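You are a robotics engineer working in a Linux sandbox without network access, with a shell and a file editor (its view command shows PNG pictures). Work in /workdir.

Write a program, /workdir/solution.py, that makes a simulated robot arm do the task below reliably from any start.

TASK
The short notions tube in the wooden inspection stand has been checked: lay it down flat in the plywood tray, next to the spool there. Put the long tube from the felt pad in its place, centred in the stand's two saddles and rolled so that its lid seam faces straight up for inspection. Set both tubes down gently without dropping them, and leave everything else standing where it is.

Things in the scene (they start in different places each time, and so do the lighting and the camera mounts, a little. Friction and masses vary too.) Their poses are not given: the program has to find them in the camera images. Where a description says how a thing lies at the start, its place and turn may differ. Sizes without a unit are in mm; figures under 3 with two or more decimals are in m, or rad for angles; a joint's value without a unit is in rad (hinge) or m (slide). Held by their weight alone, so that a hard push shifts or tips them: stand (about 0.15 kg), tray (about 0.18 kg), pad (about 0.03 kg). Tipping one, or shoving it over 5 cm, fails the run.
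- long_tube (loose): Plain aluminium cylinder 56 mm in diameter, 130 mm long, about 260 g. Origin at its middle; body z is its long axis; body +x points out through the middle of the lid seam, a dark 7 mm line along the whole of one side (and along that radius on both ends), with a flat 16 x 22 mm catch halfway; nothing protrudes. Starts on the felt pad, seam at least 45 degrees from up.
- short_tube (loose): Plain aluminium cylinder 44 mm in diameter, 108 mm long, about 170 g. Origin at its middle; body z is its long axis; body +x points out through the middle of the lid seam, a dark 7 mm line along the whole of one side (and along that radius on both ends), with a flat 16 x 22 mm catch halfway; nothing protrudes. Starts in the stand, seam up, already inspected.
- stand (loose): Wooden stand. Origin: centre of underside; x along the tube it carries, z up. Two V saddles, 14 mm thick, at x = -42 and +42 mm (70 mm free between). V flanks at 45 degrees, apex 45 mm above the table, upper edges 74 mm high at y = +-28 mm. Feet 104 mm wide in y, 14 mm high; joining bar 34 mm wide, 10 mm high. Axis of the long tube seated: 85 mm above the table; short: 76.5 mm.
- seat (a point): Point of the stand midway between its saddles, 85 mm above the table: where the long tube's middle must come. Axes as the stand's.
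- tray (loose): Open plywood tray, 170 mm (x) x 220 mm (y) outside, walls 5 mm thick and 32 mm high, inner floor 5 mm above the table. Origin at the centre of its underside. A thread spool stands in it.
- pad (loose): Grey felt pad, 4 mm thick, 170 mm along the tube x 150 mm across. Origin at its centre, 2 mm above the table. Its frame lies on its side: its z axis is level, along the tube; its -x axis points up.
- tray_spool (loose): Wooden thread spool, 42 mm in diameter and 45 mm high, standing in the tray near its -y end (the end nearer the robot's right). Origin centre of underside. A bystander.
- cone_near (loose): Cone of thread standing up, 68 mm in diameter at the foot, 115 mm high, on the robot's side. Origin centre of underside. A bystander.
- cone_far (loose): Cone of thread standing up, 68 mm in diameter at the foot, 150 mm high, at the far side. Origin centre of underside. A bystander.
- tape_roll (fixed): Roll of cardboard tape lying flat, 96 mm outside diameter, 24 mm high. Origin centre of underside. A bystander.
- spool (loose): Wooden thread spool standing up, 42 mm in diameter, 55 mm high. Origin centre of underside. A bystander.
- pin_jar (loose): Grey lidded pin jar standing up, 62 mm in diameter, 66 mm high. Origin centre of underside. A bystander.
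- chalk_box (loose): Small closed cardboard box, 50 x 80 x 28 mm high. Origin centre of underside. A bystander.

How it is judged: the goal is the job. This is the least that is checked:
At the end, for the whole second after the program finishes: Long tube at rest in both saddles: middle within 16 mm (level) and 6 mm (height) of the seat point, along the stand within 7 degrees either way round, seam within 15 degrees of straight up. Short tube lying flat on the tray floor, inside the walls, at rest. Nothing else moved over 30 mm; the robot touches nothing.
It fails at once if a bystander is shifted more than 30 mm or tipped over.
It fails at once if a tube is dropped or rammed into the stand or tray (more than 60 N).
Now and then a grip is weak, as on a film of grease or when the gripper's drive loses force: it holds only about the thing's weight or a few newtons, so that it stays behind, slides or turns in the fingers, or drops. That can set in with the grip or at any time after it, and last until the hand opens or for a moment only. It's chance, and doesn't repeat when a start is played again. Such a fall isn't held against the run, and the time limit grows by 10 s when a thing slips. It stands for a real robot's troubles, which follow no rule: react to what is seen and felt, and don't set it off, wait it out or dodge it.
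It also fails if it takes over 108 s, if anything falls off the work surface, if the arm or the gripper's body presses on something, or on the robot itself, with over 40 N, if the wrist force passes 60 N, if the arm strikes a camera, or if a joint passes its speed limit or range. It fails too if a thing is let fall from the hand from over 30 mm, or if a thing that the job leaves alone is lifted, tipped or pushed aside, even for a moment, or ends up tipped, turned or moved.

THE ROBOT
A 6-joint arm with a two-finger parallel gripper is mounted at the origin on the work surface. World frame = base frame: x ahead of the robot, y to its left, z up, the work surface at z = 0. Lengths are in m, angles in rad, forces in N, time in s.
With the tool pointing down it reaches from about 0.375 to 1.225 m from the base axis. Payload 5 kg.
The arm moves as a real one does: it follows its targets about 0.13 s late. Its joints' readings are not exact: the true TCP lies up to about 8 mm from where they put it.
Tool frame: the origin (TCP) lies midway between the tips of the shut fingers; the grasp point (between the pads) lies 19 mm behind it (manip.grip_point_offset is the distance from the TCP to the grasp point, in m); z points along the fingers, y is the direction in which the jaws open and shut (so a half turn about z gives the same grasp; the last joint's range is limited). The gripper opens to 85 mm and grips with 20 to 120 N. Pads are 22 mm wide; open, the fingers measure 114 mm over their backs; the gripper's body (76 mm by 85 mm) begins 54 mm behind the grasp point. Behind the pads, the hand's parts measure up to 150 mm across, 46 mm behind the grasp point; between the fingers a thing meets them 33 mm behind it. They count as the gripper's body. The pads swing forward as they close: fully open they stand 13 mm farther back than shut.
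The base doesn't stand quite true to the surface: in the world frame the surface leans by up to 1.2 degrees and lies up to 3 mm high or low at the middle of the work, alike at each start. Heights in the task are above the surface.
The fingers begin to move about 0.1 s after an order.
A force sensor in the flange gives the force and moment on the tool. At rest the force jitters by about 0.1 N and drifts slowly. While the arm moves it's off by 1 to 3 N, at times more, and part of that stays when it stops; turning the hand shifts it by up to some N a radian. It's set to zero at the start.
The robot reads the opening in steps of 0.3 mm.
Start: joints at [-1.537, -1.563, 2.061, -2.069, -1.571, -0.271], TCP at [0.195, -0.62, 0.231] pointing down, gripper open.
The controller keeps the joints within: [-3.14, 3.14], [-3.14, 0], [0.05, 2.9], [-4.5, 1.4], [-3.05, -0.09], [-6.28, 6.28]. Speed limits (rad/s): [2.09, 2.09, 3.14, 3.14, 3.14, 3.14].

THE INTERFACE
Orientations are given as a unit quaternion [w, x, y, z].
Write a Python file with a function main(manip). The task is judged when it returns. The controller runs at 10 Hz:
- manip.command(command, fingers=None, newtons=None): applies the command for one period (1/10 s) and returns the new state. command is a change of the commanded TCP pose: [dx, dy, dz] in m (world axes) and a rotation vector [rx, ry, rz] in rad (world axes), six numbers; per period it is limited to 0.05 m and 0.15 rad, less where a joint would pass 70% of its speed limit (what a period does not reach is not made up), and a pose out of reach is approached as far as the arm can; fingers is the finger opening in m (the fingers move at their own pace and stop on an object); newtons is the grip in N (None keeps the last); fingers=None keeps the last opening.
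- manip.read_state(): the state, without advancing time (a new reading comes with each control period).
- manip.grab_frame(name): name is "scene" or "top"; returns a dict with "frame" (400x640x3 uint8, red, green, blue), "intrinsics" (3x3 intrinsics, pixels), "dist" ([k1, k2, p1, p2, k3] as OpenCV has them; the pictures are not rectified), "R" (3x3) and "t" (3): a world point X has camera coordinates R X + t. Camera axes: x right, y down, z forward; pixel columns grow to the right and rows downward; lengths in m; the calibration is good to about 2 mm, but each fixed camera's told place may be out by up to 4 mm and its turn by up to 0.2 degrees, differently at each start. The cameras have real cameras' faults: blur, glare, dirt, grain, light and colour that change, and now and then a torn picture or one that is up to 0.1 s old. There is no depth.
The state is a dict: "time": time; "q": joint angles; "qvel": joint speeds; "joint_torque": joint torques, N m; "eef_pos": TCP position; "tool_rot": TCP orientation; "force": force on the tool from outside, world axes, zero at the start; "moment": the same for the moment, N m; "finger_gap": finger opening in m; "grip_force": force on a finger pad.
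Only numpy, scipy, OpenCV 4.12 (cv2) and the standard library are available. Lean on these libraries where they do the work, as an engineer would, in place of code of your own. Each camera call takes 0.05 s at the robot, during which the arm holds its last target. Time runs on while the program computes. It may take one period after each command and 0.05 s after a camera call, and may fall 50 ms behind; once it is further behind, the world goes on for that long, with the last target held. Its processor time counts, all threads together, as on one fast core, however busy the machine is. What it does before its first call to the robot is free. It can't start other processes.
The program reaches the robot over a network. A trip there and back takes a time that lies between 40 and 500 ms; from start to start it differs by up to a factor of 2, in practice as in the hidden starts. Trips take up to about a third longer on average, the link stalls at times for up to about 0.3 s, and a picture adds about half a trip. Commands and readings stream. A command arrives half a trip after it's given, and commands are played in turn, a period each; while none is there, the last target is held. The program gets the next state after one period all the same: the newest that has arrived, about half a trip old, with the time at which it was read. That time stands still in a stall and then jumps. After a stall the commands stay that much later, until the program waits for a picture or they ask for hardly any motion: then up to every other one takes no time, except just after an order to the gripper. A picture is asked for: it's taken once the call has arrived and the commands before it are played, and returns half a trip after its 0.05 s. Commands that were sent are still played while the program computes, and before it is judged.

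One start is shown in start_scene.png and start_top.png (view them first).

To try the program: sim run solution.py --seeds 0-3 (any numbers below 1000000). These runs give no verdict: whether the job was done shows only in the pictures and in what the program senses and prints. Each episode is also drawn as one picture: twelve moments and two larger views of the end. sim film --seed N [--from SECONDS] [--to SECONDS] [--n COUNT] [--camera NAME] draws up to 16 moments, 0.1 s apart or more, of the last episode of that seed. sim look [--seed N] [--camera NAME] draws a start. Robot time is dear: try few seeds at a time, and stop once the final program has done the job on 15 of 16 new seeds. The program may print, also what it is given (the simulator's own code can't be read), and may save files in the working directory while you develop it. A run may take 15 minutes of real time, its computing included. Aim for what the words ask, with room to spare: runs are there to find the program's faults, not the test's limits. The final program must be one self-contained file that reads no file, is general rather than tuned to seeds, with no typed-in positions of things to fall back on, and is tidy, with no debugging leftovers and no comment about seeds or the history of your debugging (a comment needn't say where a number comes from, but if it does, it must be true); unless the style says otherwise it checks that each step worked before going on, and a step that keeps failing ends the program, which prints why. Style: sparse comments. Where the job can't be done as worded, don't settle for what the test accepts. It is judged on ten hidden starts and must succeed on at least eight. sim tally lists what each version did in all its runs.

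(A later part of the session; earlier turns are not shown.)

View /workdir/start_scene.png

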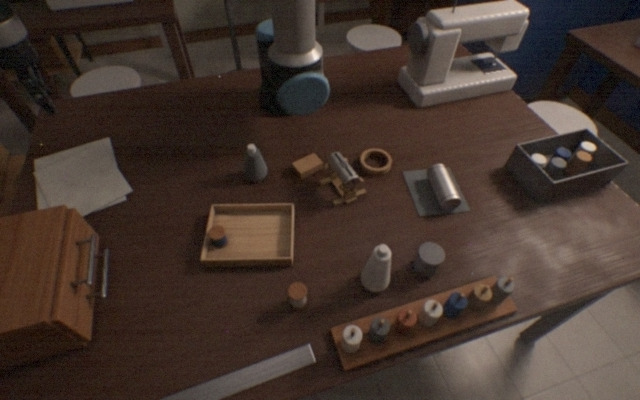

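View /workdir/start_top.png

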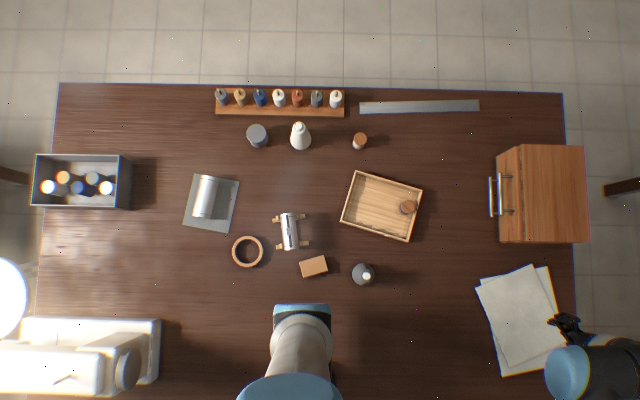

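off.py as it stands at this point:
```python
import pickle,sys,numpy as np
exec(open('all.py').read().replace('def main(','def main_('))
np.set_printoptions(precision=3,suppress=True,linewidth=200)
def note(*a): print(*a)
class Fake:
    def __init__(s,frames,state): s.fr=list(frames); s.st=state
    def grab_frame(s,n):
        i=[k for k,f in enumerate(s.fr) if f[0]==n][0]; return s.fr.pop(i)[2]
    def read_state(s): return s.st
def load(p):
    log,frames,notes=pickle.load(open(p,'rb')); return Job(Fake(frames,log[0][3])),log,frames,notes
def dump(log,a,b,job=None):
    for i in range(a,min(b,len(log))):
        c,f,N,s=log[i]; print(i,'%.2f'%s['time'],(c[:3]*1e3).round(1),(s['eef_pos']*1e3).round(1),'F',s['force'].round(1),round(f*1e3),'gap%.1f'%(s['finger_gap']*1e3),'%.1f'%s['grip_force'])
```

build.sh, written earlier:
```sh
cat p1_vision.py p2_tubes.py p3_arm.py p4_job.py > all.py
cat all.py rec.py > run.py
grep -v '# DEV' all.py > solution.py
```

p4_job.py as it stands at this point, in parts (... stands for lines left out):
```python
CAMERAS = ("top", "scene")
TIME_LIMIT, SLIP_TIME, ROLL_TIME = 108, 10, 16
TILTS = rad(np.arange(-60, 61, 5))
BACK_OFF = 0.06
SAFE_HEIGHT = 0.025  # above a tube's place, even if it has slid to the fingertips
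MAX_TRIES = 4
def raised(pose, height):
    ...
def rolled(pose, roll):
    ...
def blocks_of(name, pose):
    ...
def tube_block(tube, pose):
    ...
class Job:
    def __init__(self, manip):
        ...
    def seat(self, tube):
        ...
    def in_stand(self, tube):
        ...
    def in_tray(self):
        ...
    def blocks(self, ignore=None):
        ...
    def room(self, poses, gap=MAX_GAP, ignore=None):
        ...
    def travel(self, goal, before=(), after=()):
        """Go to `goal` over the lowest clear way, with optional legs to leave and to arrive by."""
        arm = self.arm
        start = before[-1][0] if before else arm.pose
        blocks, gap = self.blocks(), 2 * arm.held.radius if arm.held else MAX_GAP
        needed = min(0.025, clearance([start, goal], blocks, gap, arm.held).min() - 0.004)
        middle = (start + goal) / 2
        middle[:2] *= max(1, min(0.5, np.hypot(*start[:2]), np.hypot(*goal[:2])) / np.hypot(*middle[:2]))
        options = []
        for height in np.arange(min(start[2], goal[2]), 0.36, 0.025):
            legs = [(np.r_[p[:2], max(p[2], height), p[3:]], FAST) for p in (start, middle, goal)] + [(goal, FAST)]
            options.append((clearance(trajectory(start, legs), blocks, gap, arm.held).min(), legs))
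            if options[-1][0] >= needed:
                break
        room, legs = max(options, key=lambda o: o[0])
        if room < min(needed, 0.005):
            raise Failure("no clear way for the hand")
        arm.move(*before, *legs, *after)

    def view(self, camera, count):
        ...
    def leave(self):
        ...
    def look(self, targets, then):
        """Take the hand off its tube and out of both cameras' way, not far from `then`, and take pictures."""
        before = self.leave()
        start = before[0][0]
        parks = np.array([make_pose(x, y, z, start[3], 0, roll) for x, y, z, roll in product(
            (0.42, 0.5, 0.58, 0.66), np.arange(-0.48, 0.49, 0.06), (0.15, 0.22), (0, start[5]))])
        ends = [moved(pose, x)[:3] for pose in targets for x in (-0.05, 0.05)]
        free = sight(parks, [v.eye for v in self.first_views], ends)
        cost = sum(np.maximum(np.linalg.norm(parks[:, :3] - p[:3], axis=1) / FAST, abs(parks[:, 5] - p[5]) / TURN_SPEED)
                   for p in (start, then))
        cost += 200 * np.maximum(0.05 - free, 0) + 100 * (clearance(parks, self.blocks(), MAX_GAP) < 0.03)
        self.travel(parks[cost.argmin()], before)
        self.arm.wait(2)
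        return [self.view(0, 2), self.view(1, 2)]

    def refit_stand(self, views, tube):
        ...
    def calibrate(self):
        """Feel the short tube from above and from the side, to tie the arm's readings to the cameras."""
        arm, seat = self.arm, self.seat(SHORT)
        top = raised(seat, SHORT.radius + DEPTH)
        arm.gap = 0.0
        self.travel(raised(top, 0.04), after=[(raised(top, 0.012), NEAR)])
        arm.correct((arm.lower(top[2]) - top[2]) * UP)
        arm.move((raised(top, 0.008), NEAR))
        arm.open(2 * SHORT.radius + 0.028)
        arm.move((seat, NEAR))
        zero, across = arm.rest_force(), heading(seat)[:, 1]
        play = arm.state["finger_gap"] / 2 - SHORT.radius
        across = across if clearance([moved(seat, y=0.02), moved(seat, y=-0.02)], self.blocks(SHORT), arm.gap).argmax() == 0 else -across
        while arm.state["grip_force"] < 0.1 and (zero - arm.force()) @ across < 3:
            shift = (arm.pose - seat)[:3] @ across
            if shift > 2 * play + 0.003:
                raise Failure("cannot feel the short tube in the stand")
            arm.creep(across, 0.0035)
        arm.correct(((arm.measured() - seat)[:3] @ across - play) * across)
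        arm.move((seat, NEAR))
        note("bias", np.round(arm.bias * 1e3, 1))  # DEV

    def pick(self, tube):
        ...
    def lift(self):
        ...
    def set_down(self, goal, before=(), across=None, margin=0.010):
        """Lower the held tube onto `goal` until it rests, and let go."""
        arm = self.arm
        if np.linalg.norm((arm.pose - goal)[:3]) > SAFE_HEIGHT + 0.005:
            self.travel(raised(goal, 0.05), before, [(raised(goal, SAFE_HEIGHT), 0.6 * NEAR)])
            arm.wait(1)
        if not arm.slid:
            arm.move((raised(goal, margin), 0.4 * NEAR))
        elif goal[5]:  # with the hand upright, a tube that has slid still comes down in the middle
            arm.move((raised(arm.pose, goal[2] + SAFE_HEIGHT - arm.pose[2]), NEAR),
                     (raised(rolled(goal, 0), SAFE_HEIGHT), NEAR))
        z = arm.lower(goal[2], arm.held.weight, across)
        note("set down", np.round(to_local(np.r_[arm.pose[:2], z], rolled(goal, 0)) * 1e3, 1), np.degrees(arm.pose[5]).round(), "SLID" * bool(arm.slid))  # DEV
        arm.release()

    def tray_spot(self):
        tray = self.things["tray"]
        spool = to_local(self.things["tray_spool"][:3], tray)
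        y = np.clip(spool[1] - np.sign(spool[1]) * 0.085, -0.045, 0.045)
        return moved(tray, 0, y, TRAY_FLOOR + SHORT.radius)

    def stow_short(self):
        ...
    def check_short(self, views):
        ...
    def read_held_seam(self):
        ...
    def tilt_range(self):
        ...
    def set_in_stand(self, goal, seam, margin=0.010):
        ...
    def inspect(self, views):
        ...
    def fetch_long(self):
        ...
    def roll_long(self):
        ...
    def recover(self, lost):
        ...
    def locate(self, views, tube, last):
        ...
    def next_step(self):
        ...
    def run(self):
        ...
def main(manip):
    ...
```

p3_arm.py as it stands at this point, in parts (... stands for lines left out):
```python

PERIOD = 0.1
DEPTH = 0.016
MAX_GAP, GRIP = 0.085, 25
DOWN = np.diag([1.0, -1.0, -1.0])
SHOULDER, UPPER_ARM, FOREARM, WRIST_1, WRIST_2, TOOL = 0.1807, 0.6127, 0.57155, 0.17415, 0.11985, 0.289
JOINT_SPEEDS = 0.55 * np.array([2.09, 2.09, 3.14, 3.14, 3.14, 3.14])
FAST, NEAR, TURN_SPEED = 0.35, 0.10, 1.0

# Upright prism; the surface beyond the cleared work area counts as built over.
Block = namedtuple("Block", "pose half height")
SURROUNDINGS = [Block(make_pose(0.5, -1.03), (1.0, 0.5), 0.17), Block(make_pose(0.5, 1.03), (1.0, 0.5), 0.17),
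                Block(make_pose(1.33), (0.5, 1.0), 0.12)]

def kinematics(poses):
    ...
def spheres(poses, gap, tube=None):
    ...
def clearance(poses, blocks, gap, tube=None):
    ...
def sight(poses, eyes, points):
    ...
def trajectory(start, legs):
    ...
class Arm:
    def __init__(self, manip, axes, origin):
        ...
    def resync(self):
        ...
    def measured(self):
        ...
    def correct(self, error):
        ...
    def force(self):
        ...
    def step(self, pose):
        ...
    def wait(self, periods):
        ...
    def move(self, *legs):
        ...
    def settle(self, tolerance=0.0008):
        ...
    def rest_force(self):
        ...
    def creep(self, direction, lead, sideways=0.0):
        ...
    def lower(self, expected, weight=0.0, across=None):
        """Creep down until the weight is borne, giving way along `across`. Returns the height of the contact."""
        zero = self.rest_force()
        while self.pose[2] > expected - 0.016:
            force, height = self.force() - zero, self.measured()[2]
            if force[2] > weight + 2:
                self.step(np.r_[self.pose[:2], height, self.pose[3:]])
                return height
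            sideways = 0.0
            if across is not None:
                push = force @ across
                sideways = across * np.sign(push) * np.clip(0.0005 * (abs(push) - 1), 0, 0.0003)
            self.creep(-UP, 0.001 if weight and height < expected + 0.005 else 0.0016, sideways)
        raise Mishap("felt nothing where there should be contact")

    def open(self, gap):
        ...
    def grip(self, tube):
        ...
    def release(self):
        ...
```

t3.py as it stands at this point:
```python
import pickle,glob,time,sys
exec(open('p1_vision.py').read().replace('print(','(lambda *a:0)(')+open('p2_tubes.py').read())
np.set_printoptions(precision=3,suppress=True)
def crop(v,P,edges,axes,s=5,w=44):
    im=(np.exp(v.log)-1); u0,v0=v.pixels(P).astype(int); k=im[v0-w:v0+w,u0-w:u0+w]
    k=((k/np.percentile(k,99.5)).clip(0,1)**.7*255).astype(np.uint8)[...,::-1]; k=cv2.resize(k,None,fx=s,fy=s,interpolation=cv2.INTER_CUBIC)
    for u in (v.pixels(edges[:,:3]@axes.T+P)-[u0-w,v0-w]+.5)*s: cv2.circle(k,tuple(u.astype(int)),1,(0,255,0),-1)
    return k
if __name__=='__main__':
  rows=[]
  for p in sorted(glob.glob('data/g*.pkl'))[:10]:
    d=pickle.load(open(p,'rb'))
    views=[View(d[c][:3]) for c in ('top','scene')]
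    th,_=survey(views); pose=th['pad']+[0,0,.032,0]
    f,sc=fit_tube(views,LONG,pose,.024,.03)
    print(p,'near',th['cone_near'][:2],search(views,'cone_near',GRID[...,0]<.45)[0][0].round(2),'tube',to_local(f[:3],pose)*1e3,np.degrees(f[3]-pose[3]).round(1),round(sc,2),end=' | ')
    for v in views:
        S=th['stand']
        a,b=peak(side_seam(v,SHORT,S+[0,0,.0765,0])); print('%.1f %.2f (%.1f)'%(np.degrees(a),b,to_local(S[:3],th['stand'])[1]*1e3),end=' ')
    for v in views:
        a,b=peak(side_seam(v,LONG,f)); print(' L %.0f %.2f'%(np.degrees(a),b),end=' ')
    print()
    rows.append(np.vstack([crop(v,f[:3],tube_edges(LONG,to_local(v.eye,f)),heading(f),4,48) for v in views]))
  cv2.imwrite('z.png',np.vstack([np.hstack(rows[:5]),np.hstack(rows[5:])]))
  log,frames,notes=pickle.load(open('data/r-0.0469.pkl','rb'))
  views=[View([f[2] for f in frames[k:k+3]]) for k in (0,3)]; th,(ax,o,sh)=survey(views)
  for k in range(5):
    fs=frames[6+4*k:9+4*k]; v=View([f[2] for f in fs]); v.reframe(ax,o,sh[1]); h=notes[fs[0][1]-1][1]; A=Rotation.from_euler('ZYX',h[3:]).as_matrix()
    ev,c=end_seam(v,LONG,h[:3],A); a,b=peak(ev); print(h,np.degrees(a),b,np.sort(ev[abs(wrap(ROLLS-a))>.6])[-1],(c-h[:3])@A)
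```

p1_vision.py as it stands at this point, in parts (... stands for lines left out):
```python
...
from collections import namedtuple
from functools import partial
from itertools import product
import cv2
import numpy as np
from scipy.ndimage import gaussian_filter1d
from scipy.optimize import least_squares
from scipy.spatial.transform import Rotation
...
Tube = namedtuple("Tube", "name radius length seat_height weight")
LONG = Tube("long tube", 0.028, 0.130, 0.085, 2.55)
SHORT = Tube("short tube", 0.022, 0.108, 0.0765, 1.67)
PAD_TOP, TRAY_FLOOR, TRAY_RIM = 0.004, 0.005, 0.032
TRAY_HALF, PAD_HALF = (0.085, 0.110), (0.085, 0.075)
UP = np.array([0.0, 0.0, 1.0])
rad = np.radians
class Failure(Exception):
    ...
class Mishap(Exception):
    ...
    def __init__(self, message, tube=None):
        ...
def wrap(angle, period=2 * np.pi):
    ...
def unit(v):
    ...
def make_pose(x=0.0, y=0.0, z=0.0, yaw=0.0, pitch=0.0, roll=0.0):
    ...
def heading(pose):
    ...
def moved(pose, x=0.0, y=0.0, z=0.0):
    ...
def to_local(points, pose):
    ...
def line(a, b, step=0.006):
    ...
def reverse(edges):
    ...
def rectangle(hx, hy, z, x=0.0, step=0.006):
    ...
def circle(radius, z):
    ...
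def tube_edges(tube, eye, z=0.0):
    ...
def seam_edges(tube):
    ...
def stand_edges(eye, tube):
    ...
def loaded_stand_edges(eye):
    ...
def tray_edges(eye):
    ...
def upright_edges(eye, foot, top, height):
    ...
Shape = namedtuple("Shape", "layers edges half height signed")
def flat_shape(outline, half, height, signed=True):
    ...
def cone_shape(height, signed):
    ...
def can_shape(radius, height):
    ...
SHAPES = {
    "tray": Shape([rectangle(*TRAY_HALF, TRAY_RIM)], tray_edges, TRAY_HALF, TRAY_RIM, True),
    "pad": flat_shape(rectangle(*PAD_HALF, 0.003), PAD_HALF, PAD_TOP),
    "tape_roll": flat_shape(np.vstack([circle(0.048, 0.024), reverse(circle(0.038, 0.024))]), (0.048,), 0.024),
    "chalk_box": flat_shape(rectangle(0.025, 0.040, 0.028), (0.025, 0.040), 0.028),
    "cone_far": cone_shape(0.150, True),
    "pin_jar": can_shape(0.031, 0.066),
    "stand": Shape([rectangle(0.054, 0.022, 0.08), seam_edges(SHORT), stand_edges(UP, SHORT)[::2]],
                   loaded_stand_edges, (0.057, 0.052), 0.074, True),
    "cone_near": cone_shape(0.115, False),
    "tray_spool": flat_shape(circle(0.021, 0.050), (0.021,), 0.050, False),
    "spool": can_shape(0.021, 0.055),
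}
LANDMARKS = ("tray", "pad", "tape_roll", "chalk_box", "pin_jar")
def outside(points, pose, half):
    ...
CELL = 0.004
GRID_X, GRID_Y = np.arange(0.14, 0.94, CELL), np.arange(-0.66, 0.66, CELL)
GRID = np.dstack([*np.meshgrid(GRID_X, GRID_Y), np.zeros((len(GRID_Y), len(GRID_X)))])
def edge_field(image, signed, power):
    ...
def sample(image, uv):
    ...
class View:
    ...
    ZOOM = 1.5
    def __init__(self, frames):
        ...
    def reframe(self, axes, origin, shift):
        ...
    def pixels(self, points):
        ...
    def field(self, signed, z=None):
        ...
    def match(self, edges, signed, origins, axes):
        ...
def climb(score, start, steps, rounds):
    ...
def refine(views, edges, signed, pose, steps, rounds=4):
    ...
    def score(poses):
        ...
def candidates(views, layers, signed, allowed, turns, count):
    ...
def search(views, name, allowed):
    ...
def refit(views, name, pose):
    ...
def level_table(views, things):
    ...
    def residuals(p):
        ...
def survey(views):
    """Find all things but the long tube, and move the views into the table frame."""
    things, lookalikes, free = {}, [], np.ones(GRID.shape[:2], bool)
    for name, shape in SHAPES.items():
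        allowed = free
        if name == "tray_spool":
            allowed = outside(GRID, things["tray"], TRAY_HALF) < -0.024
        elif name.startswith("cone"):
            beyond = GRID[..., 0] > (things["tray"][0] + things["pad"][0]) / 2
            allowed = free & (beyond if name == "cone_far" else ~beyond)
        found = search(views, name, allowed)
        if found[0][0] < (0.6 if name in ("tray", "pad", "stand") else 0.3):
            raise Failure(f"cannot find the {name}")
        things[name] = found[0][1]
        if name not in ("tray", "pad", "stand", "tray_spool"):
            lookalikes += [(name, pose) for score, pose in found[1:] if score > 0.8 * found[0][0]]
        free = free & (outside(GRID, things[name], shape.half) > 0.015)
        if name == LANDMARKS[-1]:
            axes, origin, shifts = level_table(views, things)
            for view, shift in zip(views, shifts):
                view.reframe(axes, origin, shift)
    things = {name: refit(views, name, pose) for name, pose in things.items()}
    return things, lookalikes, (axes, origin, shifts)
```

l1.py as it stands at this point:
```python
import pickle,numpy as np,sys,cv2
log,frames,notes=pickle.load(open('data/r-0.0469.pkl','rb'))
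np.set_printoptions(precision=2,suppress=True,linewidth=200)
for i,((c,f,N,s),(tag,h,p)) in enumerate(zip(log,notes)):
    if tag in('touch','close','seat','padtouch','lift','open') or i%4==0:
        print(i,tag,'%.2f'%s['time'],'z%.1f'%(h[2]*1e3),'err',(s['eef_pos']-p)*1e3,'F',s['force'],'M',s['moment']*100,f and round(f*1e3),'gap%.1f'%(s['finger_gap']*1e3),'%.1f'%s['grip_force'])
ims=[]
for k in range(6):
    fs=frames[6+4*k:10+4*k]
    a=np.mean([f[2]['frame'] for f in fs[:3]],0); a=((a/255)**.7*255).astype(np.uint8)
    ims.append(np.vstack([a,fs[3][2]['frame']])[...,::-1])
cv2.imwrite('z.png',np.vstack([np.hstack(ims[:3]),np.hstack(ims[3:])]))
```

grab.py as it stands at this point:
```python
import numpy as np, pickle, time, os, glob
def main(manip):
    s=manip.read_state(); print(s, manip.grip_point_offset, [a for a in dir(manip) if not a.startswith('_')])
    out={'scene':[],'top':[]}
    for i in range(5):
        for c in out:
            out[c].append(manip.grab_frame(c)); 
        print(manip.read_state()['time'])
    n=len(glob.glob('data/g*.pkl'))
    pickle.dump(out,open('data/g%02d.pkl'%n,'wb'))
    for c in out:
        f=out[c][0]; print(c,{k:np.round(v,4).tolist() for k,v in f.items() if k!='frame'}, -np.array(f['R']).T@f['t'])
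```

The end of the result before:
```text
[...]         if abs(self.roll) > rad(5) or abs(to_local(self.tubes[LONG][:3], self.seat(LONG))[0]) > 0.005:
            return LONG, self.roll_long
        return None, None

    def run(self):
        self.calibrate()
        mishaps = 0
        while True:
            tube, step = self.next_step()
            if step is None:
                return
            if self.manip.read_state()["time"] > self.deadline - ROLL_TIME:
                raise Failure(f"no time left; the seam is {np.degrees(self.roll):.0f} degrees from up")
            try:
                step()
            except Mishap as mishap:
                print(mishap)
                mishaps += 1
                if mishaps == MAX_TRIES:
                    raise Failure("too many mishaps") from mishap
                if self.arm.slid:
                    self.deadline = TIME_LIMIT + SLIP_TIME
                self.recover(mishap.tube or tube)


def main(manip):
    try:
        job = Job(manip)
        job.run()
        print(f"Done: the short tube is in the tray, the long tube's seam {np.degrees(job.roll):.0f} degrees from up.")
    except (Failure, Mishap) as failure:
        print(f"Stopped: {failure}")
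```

```bash
cd /workdir; python3 - <<'E'
s=open('p4_job.py').read()
s=s.replace("        elif goal[5]:  # with","        else:  # with")
s=s.replace('''            legs = [(np.r_[p[:2], max(p[2], height), p[3:]], FAST) for p in (start, middle, goal)] + [(goal, FAST)]
''','''            legs = [(np.r_[p[:2], max(p[2], height), p[3:]], speed) for p in (start, middle, goal)] + [(goal, speed)]
''').replace('''        blocks, gap = self.blocks(), 2 * arm.held.radius if arm.held else MAX_GAP
''','''        blocks = self.blocks()
        gap, speed = (2 * arm.held.radius, CARRY) if arm.held else (MAX_GAP, FAST)
''')
s=s.replace('''        across = across if clearance([moved(seat, y=0.02), moved(seat, y=-0.02)], self.blocks(SHORT), arm.gap).argmax() == 0 else -across
''','''        if clearance([moved(seat, y=0.02), moved(seat, y=-0.02)], self.blocks(SHORT), arm.gap).argmax() == 1:
            across = -across
''')
s=s.replace('''        y = np.clip(spool[1] - np.sign(spool[1]) * 0.085, -0.045, 0.045)
        return moved(tray, 0, y, TRAY_FLOOR''','''        return moved(tray, 0, min(spool[1] + 0.088, 0.045), TRAY_FLOOR''')
s=s.replace('''        cost = sum(np.maximum(np.linalg.norm(parks[:, :3] - p[:3], axis=1) / FAST, abs(parks[:, 5] - p[5]) / TURN_SPEED)
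                   for p in (start, then))''','''        cost = sum(np.maximum(np.linalg.norm((parks - p)[:, :3], axis=1) / FAST, abs(parks - p)[:, 5] / TURN_SPEED)
                   for p in (start, then))''')
s=s.replace("        z = arm.lower(goal[2], arm.held.weight, across)\n        note(\"set down\", np.round(to_local(np.r_[arm.pose[:2], z], rolled","        arm.lower(goal[2], arm.held.weight, across)\n        note(\"set down\", np.round(to_local(arm.pose[:3], rolled")
open('p4_job.py','w').write(s)
s=open('p3_arm.py').read()
s=s.replace("FAST, NEAR, TURN_SPEED = 0.35, 0.10, 1.0","FAST, CARRY, NEAR, TURN_SPEED = 0.35, 0.25, 0.10, 1.0")
s=s.replace('''        while self.pose[2] > expected - 0.016:
            force, height = self.force() - zero, self.measured()[2]
            if force[2] > weight + 2:
''','''        while self.pose[2] > expected - 0.016:
            force, height = self.force() - zero, self.measured()[2]
            sliding = weight and height < expected - 0.007 and force[2] > weight  # resting, in a weak grip
            if force[2] > weight + 2 or sliding:
''')
open('p3_arm.py','w').write(s)
s=open('p1_vision.py').read()
s=s.replace('''allowed = outside(GRID, things["tray"], TRAY_HALF) < -0.024''','''allowed = (outside(GRID, things["tray"], TRAY_HALF) < -0.024) & (to_local(GRID, things["tray"])[..., 1] < 0)''')
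open('p1_vision.py','w').write(s)
E
sh build.sh; cat > chk.py <<'E'
from off import *
import glob,off
off.note=lambda *a:0
st=pickle.load(open('data/r-0.0469.pkl','rb'))[0][0][3]
os_=off.search; S={}
def sp(v,n,a):
    r=os_(v,n,a); d=[f for f in r if np.linalg.norm(f[1][:2]-r[0][1][:2])>.015]; S[n]=(r[0][0],d[0][0] if d else 0); return r
off.search=sp
for p in sorted(glob.glob('data/g*.pkl'))+sorted(glob.glob('data/r*.pkl')):
    d=pickle.load(open(p,'rb')); fr=[(c,0,f) for c in d for f in d[c]] if 'g' in p[5] else d[1]
    j=Job(Fake(fr,st)); print(p[5:13],' '.join('%s %.2f/%.2f'%(n[-6:],*v) for n,v in S.items()),to_local(j.things['tray_spool'][:3],j.things['tray'])[:2])
E
python3 chk.py
(cat run.py inj.py; echo "PLAN={(2,52)}") > runi.py; sim run runi.py --seeds 16-17 | cut -c1-330
```

```text
g00.pkl tray 1.55/0.78 pad 1.48/0.77 e_roll 1.55/0.50 lk_box 1.59/0.84 ne_far 1.35/0.44 in_jar 1.12/0.96 stand 1.18/0.46 e_near 0.79/0.27 _spool 0.66/0.47 spool 1.31/0.87 [-0.019 -0.075]
g01.pkl tray 1.44/0.77 pad 1.25/0.73 e_roll 1.72/0.47 lk_box 1.70/1.06 ne_far 1.43/0.75 in_jar 1.13/0.90 stand 1.15/0.40 e_near 0.75/0.24 _spool 0.68/0.28 spool 1.29/1.15 [-0.032 -0.072]
g02.pkl tray 1.55/0.83 pad 1.47/0.71 e_roll 1.61/0.45 lk_box 1.69/0.88 ne_far 1.48/0.71 in_jar 1.35/0.80 stand 1.28/0.40 e_near 0.68/0.25 _spool 0.71/0.38 spool 1.23/1.02 [-0.02  -0.072]
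g03.pkl tray 1.32/0.77 pad 1.37/0.77 e_roll 1.60/0.51 lk_box 1.53/1.03 ne_far 1.41/0.70 in_jar 1.25/0.95 stand 0.93/0.36 e_near 0.80/0.25 _spool 0.62/0.30 spool 1.06/1.02 [ 0.044 -0.077]
g04.pkl tray 1.13/0.70 pad 1.27/0.72 e_roll 1.52/0.45 lk_box 1.35/1.04 ne_far 1.41/0.68 in_jar 0.95/0.79 stand 0.94/0.43 e_near 0.65/0.21 _spool 0.77/0.19 spool 1.14/0.98 [ 0.04  -0.072]
g05.pkl tray 1.23/0.73 pad 1.20/0.62 e_roll 1.44/0.42 lk_box 1.42/0.90 ne_far 1.33/0.60 in_jar 0.99/0.66 stand 0.97/0.36 e_near 0.50/0.33 _spool 0.61/0.48 spool 1.02/0.95 [ 0.002 -0.072]
g06.pkl tray 1.07/0.65 pad 1.12/0.64 e_roll 1.20/0.51 lk_box 1.37/0.88 ne_far 1.05/0.55 in_jar 0.92/0.62 stand 0.88/0.42 e_near 0.56/0.34 _spool 0.59/0.26 spool 0.94/0.88 [-0.026 -0.075]
g07.pkl tray 1.27/0.72 pad 1.33/0.66 e_roll 1.48/0.48 lk_box 1.48/0.90 ne_far 1.35/0.35 in_jar 1.13/0.94 stand 1.18/0.43 e_near 0.61/0.20 _spool 0.56/0.29 spool 1.26/0.86 [ 0.045 -0.069]
g08.pkl tray 1.27/0.74 pad 1.14/0.66 e_roll 1.42/0.43 lk_box 1.41/0.84 ne_far 1.31/0.69 in_jar 1.05/0.84 stand 0.99/0.35 e_near 0.64/0.25 _spool 0.46/0.26 spool 1.03/0.92 [-0.03  -0.073]
g09.pkl tray 1.52/0.86 pad 1.49/0.80 e_roll 1.59/0.51 lk_box 1.67/0.98 ne_far 1.31/0.72 in_jar 1.34/0.72 stand 1.12/0.41 e_near 0.49/0.32 _spool 0.61/0.45 spool 1.24/0.96 [-0.03  -0.075]
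r-0.0127 tray 1.26/0.65 pad 1.26/0.70 e_roll 1.39/0.36 lk_box 1.42/0.83 ne_far 1.15/0.48 in_jar 1.07/0.60 stand 0.83/0.35 e_near 0.57/0.22 _spool 0.53/0.33 spool 1.09/0.93 [-0.026 -0.075]
r-0.0216 tray 1.28/0.69 pad 1.26/0.64 e_roll 1.44/0.44 lk_box 1.44/0.88 ne_far 1.34/0.66 in_jar 1.04/0.77 stand 1.02/0.37 e_near 0.65/0.20 _spool 0.59/0.29 spool 0.93/0.91 [ 0.026 -0.07 ]
r-0.0218 tray 1.38/0.73 pad 1.23/0.71 e_roll 1.50/0.42 lk_box 1.45/0.80 ne_far 1.33/0.45 in_jar 1.06/0.88 stand 1.04/0.41 e_near 0.64/0.25 _spool 0.58/0.37 spool 1.10/0.87 [ 0.037 -0.074]
r-0.0265 tray 1.12/0.63 pad 1.26/0.71 e_roll 1.51/0.45 lk_box 1.33/1.04 ne_far 1.40/0.69 in_jar 0.96/0.76 stand 0.94/0.42 e_near 0.64/0.21 _spool 0.76/0.19 spool 1.15/0.99 [ 0.04  -0.072]
r-0.0292 tray 1.28/0.72 pad 1.15/0.67 e_roll 1.42/0.43 lk_box 1.40/0.86 ne_far 1.29/0.68 in_jar 1.05/0.85 stand 0.98/0.34 e_near 0.64/0.25 _spool 0.45/0.27 spool 1.03/0.94 [-0.03  -0.073]
r-0.0400 tray 1.62/0.75 pad 1.44/0.75 e_roll 1.61/0.44 lk_box 1.58/0.95 ne_far 1.65/0.58 in_jar 1.08/1.05 stand 0.98/0.50 e_near 0.82/0.25 _spool 0.92/0.36 spool 1.19/1.07 [ 0.042 -0.071]
r-0.0469 tray 1.08/0.66 pad 1.12/0.65 e_roll 1.21/0.52 lk_box 1.37/0.89 ne_far 1.06/0.55 in_jar 0.93/0.61 stand 0.87/0.43 e_near 0.56/0.34 _spool 0.58/0.26 spool 0.95/0.89 [-0.026 -0.075]
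r-0.0478 tray 1.29/0.72 pad 1.29/0.67 e_roll 1.50/0.39 lk_box 1.48/0.96 ne_far 1.36/0.41 in_jar 1.02/0.75 stand 0.81/0.37 e_near 0.62/0.23 _spool 0.63/0.28 spool 1.07/0.94 [ 0.005 -0.075]
r-0.0561 tray 1.38/0.70 pad 1.38/0.74 e_roll 1.53/0.44 lk_box 1.57/1.03 ne_far 1.44/0.72 in_jar 1.32/0.73 stand 1.13/0.36 e_near 0.67/0.24 _spool 0.63/0.37 spool 1.23/0.97 [ 0.033 -0.075]
r-0.0587 tray 1.52/0.86 pad 1.49/0.80 e_roll 1.59/0.51 lk_box 1.67/0.99 ne_far 1.31/0.72 in_jar 1.33/0.73 stand 1.12/0.42 e_near 0.50/0.32 _spool 0.60/0.45 spool 1.22/0.98 [-0.03  -0.075]
seed 16: ran (63.88 s, 1.27 s of it while the program computed)
  peaks (forces smoothed over 0.04 s; joint_speed as a share of its limit): {'wrist_N': 27.1, 'joint_speed': 0.56}
  printed:
    2.5 stand moved [1.6 0.4 0. ] 0.0 1.28
    2.5 things {'tray': [0.48, -0.23, 0.12], 'pad': [0.45, 0.24, -0.37], 'stand': [0.58, -0.0, 0.21]} 0 [ 0.47   0.248  0.032 -0.394  0.     0.   ] 0.94
    15.7 bias [-1.2  5.4 -2.8]
    15.7 step stow_short
    23.2 set down [0. 0. 2.] 0.0 
    27.0 short in tray [-2.8 -0.5  0. ] 0.87
    27.0 step fetch_long
    31.8 held seam -145.0 0.18
    31.8 tilts [-60.  60.]
    INJECT 35.1333 [0.573 0.015 0.081]
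    35.9 set down [-0.  -0.2  9.1] 42.0 SLID
    39.9 stand moved [0.  7.3 0. ] -0.1 1.23
    39.9 long in stand [-2.8 -0.1  0. ] 0.0 1.19
    39.9 seam expected -102.5 seen 61.2 0.12 [(56.9, 0.07), (64.0, 0.05)]
    39.9 short in tray [-2.8 -0.8  0. ] 0.86
    39.9 step roll_long
    39.9 tilts [-60.  60.]
    48.7 set down [-0.  -0.1  3.9] 51.0 
    52.8 stand moved [0.1 2.3 0. ] -0.1 1.19
    52.8 long in stand [-2.2  0.3  0. ] -0.6 1.07
    52.9 seam expected 0.0 seen -22.8 1.02 [(-23.5, 0.84), (-20.3, 0.21)]
    52.9 short in tray [-2.8 -0.8  0. ] 0.87
    52.9 step roll_long
    52.9 tilts [-60.  60.]
    59.0 set down [0.  0.  5.8] 11.0 
    62.5 stand moved [0.2 1.1 0. ] -0.1 1.18
    62.5 long in stand [-0.3 -0.2  0. ] 0.3 1.14
    62.5 seam expected 0.0 seen 1.1 1.34 [(0.9, 0.92), (1.7, 0.42)]
    62.5 short in tray [-2.6 -0.8  0. ] 0.87
    62.5 step None
    Done: the short tube is in the tray, the long tube's seam 1 degrees from up.
    rec data/r-0.0075.pkl
seed 17: ran (67.38 s, 1.79 s of it while the program computed)
  peaks (forces smoothed over 0.04 s; joint_speed as a share of its limit): {'wrist_N': 51.09, 'joint_speed': 0.38}
  printed:
    2.7 stand moved [-1.4  1.2  0. ] 0.0 1.4
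    2.7 things {'tray': [0.54, 0.03, 0.07], 'pad': [0.52, -0.43, -0.44], 'stand': [0.54, 0.3, 0.07]} 3 [ 0.513 -0.408  0.032 -0.457  0.     0.   ] 1.26
    16.9 bias [ 0.  -0.6 -1.5]
    16.9 step stow_short
    25.5 set down [0.  0.  0.8] 0.0 
    29.9 short in tray [-0.7 -3.   0. ] 1.41
    29.9 step fetch_long
    35.1 held seam -160.7 0.53
    35.1 tilts [-55.  60.]
    INJECT 38.0833 [0.536 0.223 0.12 ]
    the long tube slipped from the fingers
    43.6 locate short tube [([0.539, 0.039, 0.027, 0.055, 0.0, 0.0], 1.35)]
    44.2 locate long tube [([0.508, -0.382, 0.032, -0.487, 0.0, 0.0], 0.24), ([0.542, 0.336, 0.085, 0.092, 0.02, 0.0], 1.23), ([0.549, 0.298, 0.085, 0.129, 0.0, 0.0], 0.67)]
    44.8 step fetch_long
    52.9 held seam -131.1 0.52
    52.9 tilts [-55.  60.]
    felt nothing where there should be contact
    Stopped: stuck with the long tube in the hand
    rec data/r-0.0193.pkl
seed 16 drawn, picture: /workdir/pics/film_24_16.png
seed 17 drawn, picture: /workdir/pics/film_24_17.png
2 run
```

View /workdir/pics/film_24_17.png

```bash
cd /workdir; python3 - <<'E'
from off import *
for p,ws in (('-0.0193',[(37.9,39.5),(47,50.5)]),('-0.0075',[(47,49.2),(56,59.3)])):
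  log,fr,no=pickle.load(open('data/r%s.pkl'%p,'rb'))
  t=np.array([l[3]['time'] for l in log])
  F=np.array([np.linalg.norm(l[3]['force']) for l in log]); print([(round(t[i],1),int(F[i])) for i in np.flatnonzero(F>20)])
  for a,b in ws: print(); dump(log,np.searchsorted(t,a),np.searchsorted(t,b))
E
```

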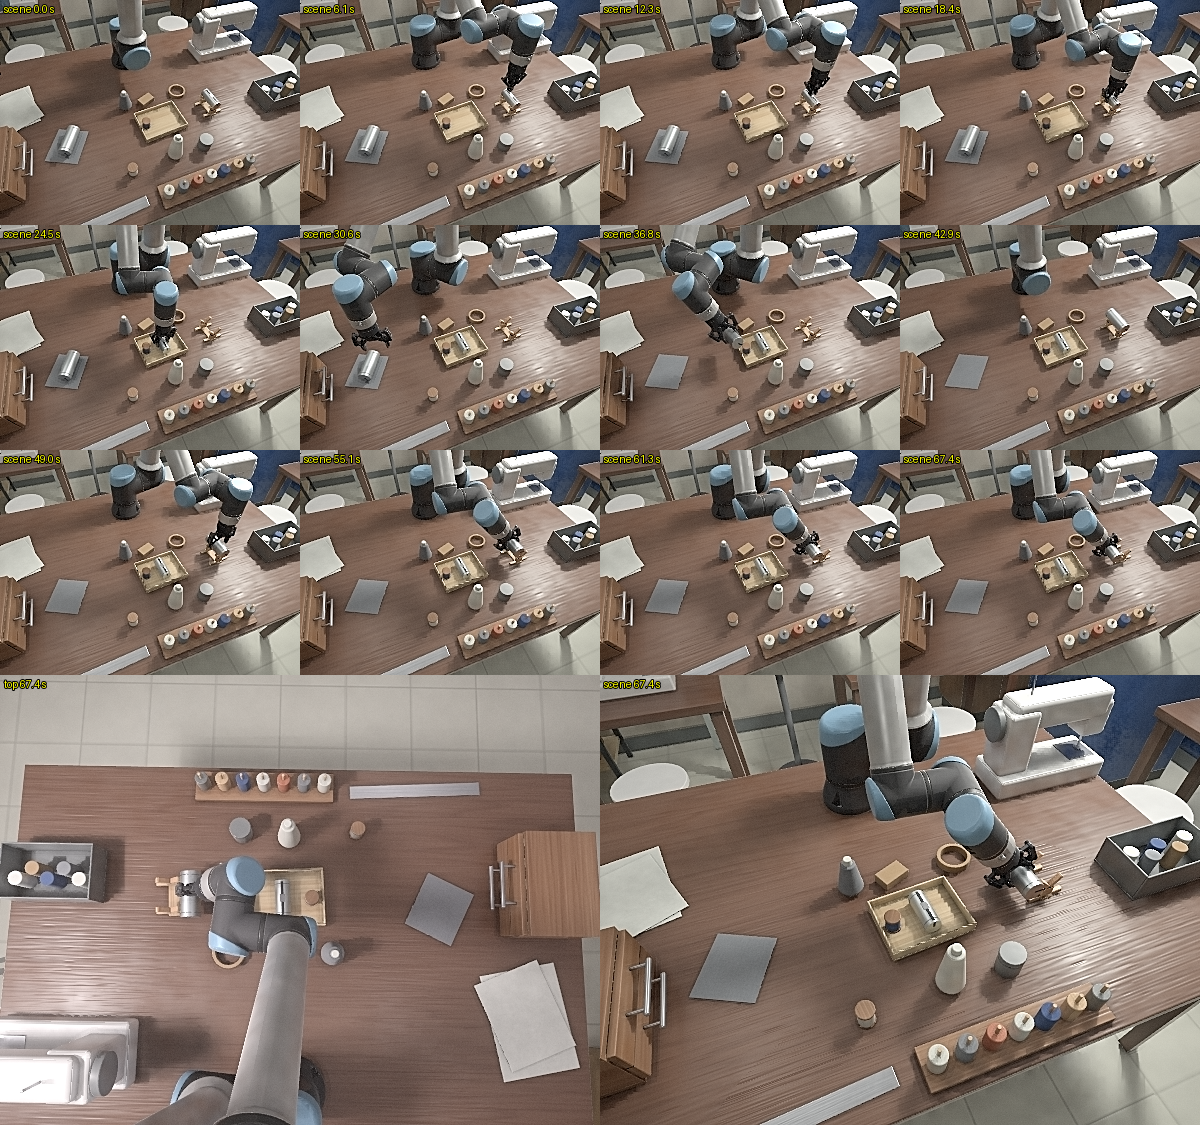

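```text
[(np.float64(39.0), 20), (np.float64(55.9), 34), (np.float64(56.0), 47), (np.float64(56.1), 53), (np.float64(56.2), 53), (np.float64(56.3), 27)]

331 37.90 [ 0.9 25.3  1.1] [534.2 176.2 118. ] F [-3.1 -2.  -2.4] 0 gap55.2 26.9
332 37.99 [ 0.8 23.2  0.5] [535.  199.4 119. ] F [-1.9 -2.9 -3.2] 0 gap55.2 26.9
333 38.08 [ 0.7 17.9 -1. ] [535.8 222.6 119.9] F [-3.2 -0.5 -1. ] 0 gap55.2 26.9
334 38.20 [ 0.5 11.6 -2.7] [536.8 251.5 121. ] F [-2.1 -2.  -1.7] 61 gap55.2 27.0
335 38.29 [ 0.3  5.3 -4.5] [537.4 271.9 121.2] F [-0.8 -1.7 -0.6] 61 gap55.2 27.0
336 38.40 [ 0.1  1.1 -5.3] [537.9 291.  120.1] F [-2.2 -0.4  1.1] 61 gap57.6 0.4
337 38.50 [ 0.1  0.  -4.5] [538.3 302.5 117.4] F [-2.  -0.5  0.6] 0 gap61.2 0.0
338 38.60 [ 0.1  0.  -3. ] [538.6 308.3 113.2] F [-1.5 -1.3  1. ] 0 gap61.2 0.0
339 38.70 [ 0.   0.  -1.5] [538.8 310.3 108.5] F [-1.8 -1.6  1.6] 0 gap58.8 0.5
340 38.80 [ 0.   0.  -0.4] [538.9 310.9 104.2] F [-1.4 -2.2  0.6] 0 gap44.3 0.4
341 38.90 [ 0.1 -1.5  1.1] [538.8 311.  101.2] F [-1.8 -2.   0.9] 80 gap29.4 0.4
342 39.00 [ 0.2 -4.5  3.4] [539.8 311.1 100.5] F [-1.  -6.7 19.6] 80 gap14.6 8.5
343 39.10 [ 0.4 -7.5  5.6] [539.2 310.6  99.6] F [-1.8 -1.   1. ] 80 gap5.3 0.1
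344 39.20 [  0.6 -10.5   7.9] [539.  308.7 100.7] F [-1.4  0.3  1.2] 80 gap19.9 0.0
345 39.30 [ -0.2 -14.7   8.3] [539.2 304.  104.1] F [-0.7 -0.3  0.1] 80 gap35.0 0.0
346 39.41 [ -2.  -20.3   6.9] [539.7 295.7 110.3] F [-0.8  0.2 -0.2] 80 gap51.1 0.0
347 39.49 [ -3.7 -25.9   5.4] [540.2 286.6 116.5] F [-0.9  0.5  0.9] 80 gap63.3 0.0
348 39.49 [ -5.5 -31.6   4. ] [540.2 286.6 116.5] F [-0.9  0.5  0.9] 80 gap63.3 0.0

398 47.02 [ 5.1 34.4 -3.5] [ 474.9 -107.4  172.7] F [-1.  -0.6 -1.6] 85 gap84.9 0.0
399 47.12 [ 5.1 34.4 -3.5] [480.1 -76.  169.5] F [-1.6  0.4 -1. ] 85 gap84.9 0.0
400 47.12 [ 5.1 34.4 -3.5] [480.6 -73.1 169.2] F [-1.1  0.6 -1.3] 85 gap84.9 0.0
401 47.12 [ 5.1 34.4 -3.5] [480.6 -73.1 169.2] F [-1.1  0.6 -1.3] 85 gap84.9 0.0
402 47.42 [ 5.1 34.4 -3.5] [494.2  20.7 159.5] F [-1.1  2.   0.8] 85 gap84.9 0.0
403 47.52 [ 5.1 34.4 -3.5] [495.4  31.3 158.5] F [-2.  -4.2 -0.5] 85 gap84.9 0.0
404 47.62 [ 5.1 34.4 -3.5] [498.7  49.8 156.7] F [-1.  -2.5  1.6] 85 gap84.9 0.0
405 47.70 [ 5.1 34.4 -3.5] [502.2  71.9 154.5] F [-1.7 -2.9 -0.1] 85 gap84.9 0.0
406 47.83 [ 5.  33.4 -3.7] [508.5 113.3 150.2] F [-2.  -3.3  2.2] 85 gap84.9 0.0
407 47.92 [ 4.2 28.  -4.7] [513.2 144.7 147.1] F [-2.5 -2.9 -0. ] 85 gap84.9 0.0
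408 48.01 [ 2.9 19.4 -6.3] [517.9 176.1 143.9] F [-1.  -1.9  1.1] 85 gap84.9 0.0
409 48.12 [ 1.6 10.8 -8. ] [523.8 216.3 139.8] F [-1.5 -2.1  0.7] 85 gap84.9 0.0
410 48.23 [ 0.5  3.3 -9.4] [528.8 250.1 136.2] F [-0.7 -0.9  0.4] 85 gap84.9 0.0
411 48.32 [ -0.   0. -10.] [533.  278.5 132.3] F [-1.3 -0.5  0.5] 85 gap84.9 0.0
412 48.42 [-0.   0.  -9.7] [536.5 303.7 127. ] F [-0.8 -1.8  0.4] 85 gap84.9 0.0
413 48.51 [-0.   0.  -8.2] [538.6 319.7 120.8] F [-1.8 -1.7  1.3] 85 gap84.9 0.0
414 48.62 [-0.   0.  -5.7] [540.  330.5 111. ] F [-0.6 -0.7  0.6] 85 gap84.9 0.0
415 48.73 [-0.   0.  -3.2] [540.4 333.5 101.5] F [-1.8 -1.7  0.9] 85 gap84.9 0.0
416 48.81 [-0.  0. -1.] [540.4 334.2  93.4] F [-2.3 -1.6  0.5] 85 gap84.9 0.0
417 48.92 [0. 0. 0.] [540.4 334.4  83.6] F [-1.3 -2.   0.5] 85 gap84.9 0.0
418 49.02 [0. 0. 0.] [540.3 334.4  76.2] F [-1.4 -0.6  0.9] 85 gap84.9 0.0
419 49.12 [0. 0. 0.] [540.2 334.4  71.3] F [-1.3 -1.6  0.9] 85 gap84.9 0.0
420 49.23 [0. 0. 0.] [540.2 334.5  68.5] F [-1.3 -2.1  0.5] 85 gap84.9 0.0
421 49.33 [0. 0. 0.] [540.3 334.5  67.7] F [-1.7 -1.8  1. ] 78 gap84.9 0.0
422 49.42 [0. 0. 0.] [540.3 334.5  67.5] F [-1.5 -1.7  1.3] 71 gap84.9 0.0
423 49.52 [0. 0. 0.] [540.3 334.5  67.5] F [-1.3 -1.9  1.2] 64 gap84.9 0.0
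424 49.62 [0. 0. 0.] [540.3 334.5  67.5] F [-1.2 -1.8  1.1] 57 gap78.7 0.0
425 49.73 [0. 0. 0.] [540.3 334.5  67.5] F [-1.5 -1.8  1.1] 50 gap71.9 0.0
426 49.83 [0. 0. 0.] [540.3 334.5  67.5] F [-1.6 -1.6  1. ] 0 gap64.7 0.0
427 49.92 [0. 0. 0.] [540.3 334.5  67.5] F [-1.6 -1.3  1. ] 0 gap57.6 0.0
428 50.01 [0. 0. 0.] [540.5 334.5  67.6] F [-3.3 -2.3  5.4] 0 gap55.2 25.6
429 50.12 [0. 0. 0.] [540.5 334.5  67.7] F [-2.6 -2.4  4.6] 0 gap55.2 25.7
430 50.23 [-0.  -0.   1.2] [540.5 334.5  67.6] F [-2.6 -2.5  4.4] 0 gap55.2 25.7
431 50.33 [-0.1 -0.   3.7] [540.5 334.5  67.7] F [-2.4 -2.6  4.5] 0 gap55.2 25.7
432 50.42 [-0.1 -0.   6.2] [540.5 334.5  67.7] F [-2.  -2.2  3.3] 0 gap55.2 25.9
[(np.float64(35.9), 20), (np.float64(36.0), 28), (np.float64(59.1), 22)]

418 47.08 [0. 0. 0.] [572.8  23.7  80.5] F [ 3.3  5.1 -1.8] 0 gap55.2 27.0
419 47.18 [0. 0. 0.] [572.8  23.7  80.4] F [ 3.3  4.9 -1.8] 0 gap55.2 27.0
420 47.27 [0. 0. 0.] [572.8  23.7  80.3] F [ 3.3  5.4 -1.8] 0 gap55.2 27.0
421 47.38 [ 0.   0.  -0.5] [572.8  23.7  80.3] F [ 3.4  5.3 -1.6] 0 gap55.2 27.0
422 47.48 [ 0.   0.  -0.5] [572.8  23.7  80.3] F [ 3.3  5.3 -1.7] 0 gap55.2 27.0
423 47.58 [ 0.   0.  -0.5] [572.9  23.7  80.2] F [ 3.2  5.2 -1.6] 0 gap55.2 27.0
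424 47.67 [ 0.   0.  -0.5] [572.9  23.7  79.8] F [ 3.4  5.4 -2.1] 0 gap55.2 27.0
425 47.77 [ 0.   0.  -0.3] [572.9  23.7  79.4] F [ 3.1  4.8 -2.2] 0 gap55.2 27.0
426 47.88 [ 0.   0.  -0.5] [572.9  23.8  78.9] F [ 3.2  5.  -2. ] 0 gap55.2 27.0
427 47.96 [ 0.   0.  -0.5] [572.9  23.7  78.6] F [ 2.8  4.9 -2. ] 0 gap55.2 27.0
428 48.08 [ 0.   0.  -0.3] [572.9  23.7  78.1] F [ 2.7  4.9 -1.8] 0 gap55.2 27.0
429 48.18 [ 0.   0.  -0.5] [572.9  23.7  77.7] F [ 2.9  4.8 -1.2] 0 gap55.2 27.1
430 48.27 [ 0.   0.  -0.5] [572.9  23.7  77.3] F [ 3.   4.6 -0.8] 0 gap55.2 27.1
431 48.38 [0. 0. 0.] [573.   23.7  76.9] F [ 3.2  4.1 -0.6] 0 gap55.2 27.1
432 48.48 [ 0.  -0.  -0.2] [573.   23.7  76.5] F [3.  3.9 2.2] 0 gap55.2 27.3
433 48.58 [ 0.  -0.1 -0.3] [573.1  23.7  76.3] F [2.8 4.3 5.1] 0 gap55.2 27.3
434 48.68 [-0.  -0.   0.7] [573.2  23.7  76.2] F [2.9 4.3 6.4] 0 gap55.2 27.4
435 48.77 [0. 0. 0.] [573.3  23.6  76.1] F [2.8 4.1 8.6] 0 gap55.2 27.4
436 48.88 [0. 0. 0.] [573.3  23.6  76.1] F [3.4 5.  5.1] 0 gap55.2 27.2
437 48.98 [0. 0. 0.] [573.2  23.6  76.3] F [3.9 4.7 1. ] 55 gap55.2 27.1
438 49.08 [0. 0. 0.] [573.1  23.6  76.3] F [4.1 4.3 0.3] 57 gap55.2 27.2
439 49.17 [0. 0. 0.] [573.1  23.6  76.3] F [3.7 4.4 0.6] 60 gap55.2 27.2

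497 56.07 [0. 0. 0.] [573.2  10.4  81.1] F [ 2.8  3.3 -2.9] 0 gap54.9 27.4
498 56.17 [0. 0. 0.] [573.1  10.4  82. ] F [ 3.2  3.1 -2.8] 0 gap54.9 27.4
499 56.27 [ 0.   0.2 -0. ] [573.1  10.3  82.4] F [ 3.1  3.1 -3. ] 0 gap54.9 27.4
500 56.37 [ 0.1  0.6 -0.1] [573.1  10.4  82.4] F [ 3.1  3.4 -3.1] 0 gap54.9 27.4
501 56.47 [ 0.1  1.  -0.1] [573.1  10.5  82.4] F [ 3.2  3.8 -3.5] 0 gap54.9 27.4
502 56.57 [ 0.2  1.5 -0. ] [573.   11.   82.2] F [ 3.7  3.3 -3. ] 0 gap54.9 27.4
503 56.67 [0.2 1.5 0.1] [573.1  11.8  81.9] F [ 3.2  3.3 -2.7] 0 gap54.9 27.4
504 56.77 [0.1 1.  0.1] [573.2  13.   81.6] F [ 4.2  3.1 -2.6] 0 gap54.9 27.4
505 56.87 [0.1 0.6 0.1] [573.4  14.3  81.5] F [ 3.2  3.2 -3.6] 0 gap54.9 27.4
506 56.96 [0.  0.2 0. ] [573.7  15.3  81.8] F [ 3.9  4.  -3.4] 0 gap54.9 27.4
507 57.07 [ 0.   0.  -0.5] [573.9  16.1  82.2] F [ 2.7  3.4 -2.2] 0 gap54.9 27.4
508 57.14 [ 0.   0.  -1.5] [574.   16.4  82.4] F [ 2.9  3.2 -2.9] 0 gap54.9 27.4
509 57.25 [ 0.  0. -2.] [574.   16.7  82.3] F [ 2.9  3.5 -2.7] 0 gap54.9 27.4
510 57.36 [ 0.  0. -2.] [574.1  16.9  81.5] F [ 2.6  3.6 -2.5] 0 gap54.9 27.4
511 57.46 [ 0.   0.  -1.5] [574.1  16.9  79.9] F [ 2.7  3.8 -2.3] 0 gap54.9 27.4
512 57.56 [ 0.   0.  -0.5] [574.1  17.   78. ] F [ 3.3  4.  -1.9] 0 gap54.9 27.4
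513 57.67 [0. 0. 0.] [574.1  17.   76.1] F [ 3.4  3.6 -3. ] 0 gap54.9 27.4
514 57.77 [0. 0. 0.] [574.1  17.   75.1] F [ 3.2  3.5 -2.5] 0 gap54.9 27.4
515 57.84 [0. 0. 0.] [574.1  17.   74.7] F [ 3.1  3.6 -2.3] 0 gap54.9 27.4
516 57.96 [0. 0. 0.] [574.1  17.   74.6] F [ 3.3  3.4 -2.2] 0 gap54.9 27.4
517 58.06 [0. 0. 0.] [574.2  17.   74.6] F [ 3.   3.6 -2.1] 0 gap54.9 27.4
518 58.17 [ 0.   0.  -0.5] [574.2  17.   74.6] F [ 3.2  3.1 -2.2] 0 gap54.9 27.4
519 58.26 [ 0.   0.  -0.5] [574.2  17.   74.6] F [ 3.   3.5 -2. ] 0 gap54.9 27.4
520 58.35 [ 0.   0.  -0.5] [574.2  17.   74.4] F [ 3.2  3.6 -1.8] 0 gap54.9 27.4
521 58.44 [ 0.   0.  -0.5] [574.2  17.   74. ] F [ 3.4  3.3 -2. ] 0 gap54.9 27.4
522 58.57 [ 0.   0.  -0.4] [574.2  17.   73.5] F [ 3.3  2.8 -1.4] 0 gap54.9 27.5
523 58.67 [ 0.   0.  -0.5] [574.3  17.   73.1] F [ 3.3  3.1 -1. ] 0 gap54.9 27.5
524 58.76 [ 0.   0.  -0.5] [574.4  16.9  72.8] F [2.9 2.7 2.2] 0 gap54.9 27.8
525 58.87 [ 0.   0.  -0.3] [574.6  16.9  72.5] F [2.7 2.6 5.9] 0 gap54.9 28.1
526 58.96 [-0.  -0.   1.3] [574.8  16.8  72.3] F [-1.3  3.3 15.4] 0 gap54.9 29.1
527 59.06 [0. 0. 0.] [575.   16.8  72.2] F [-4.2  4.4 22. ] 0 gap54.9 29.7
528 59.17 [0. 0. 0.] [574.9  16.8  72.4] F [5.1 3.7 3. ] 0 gap54.9 27.9
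529 59.27 [0. 0. 0.] [574.7  16.9  72.6] F [4.8 2.9 0.8] 55 gap54.9 27.7
```

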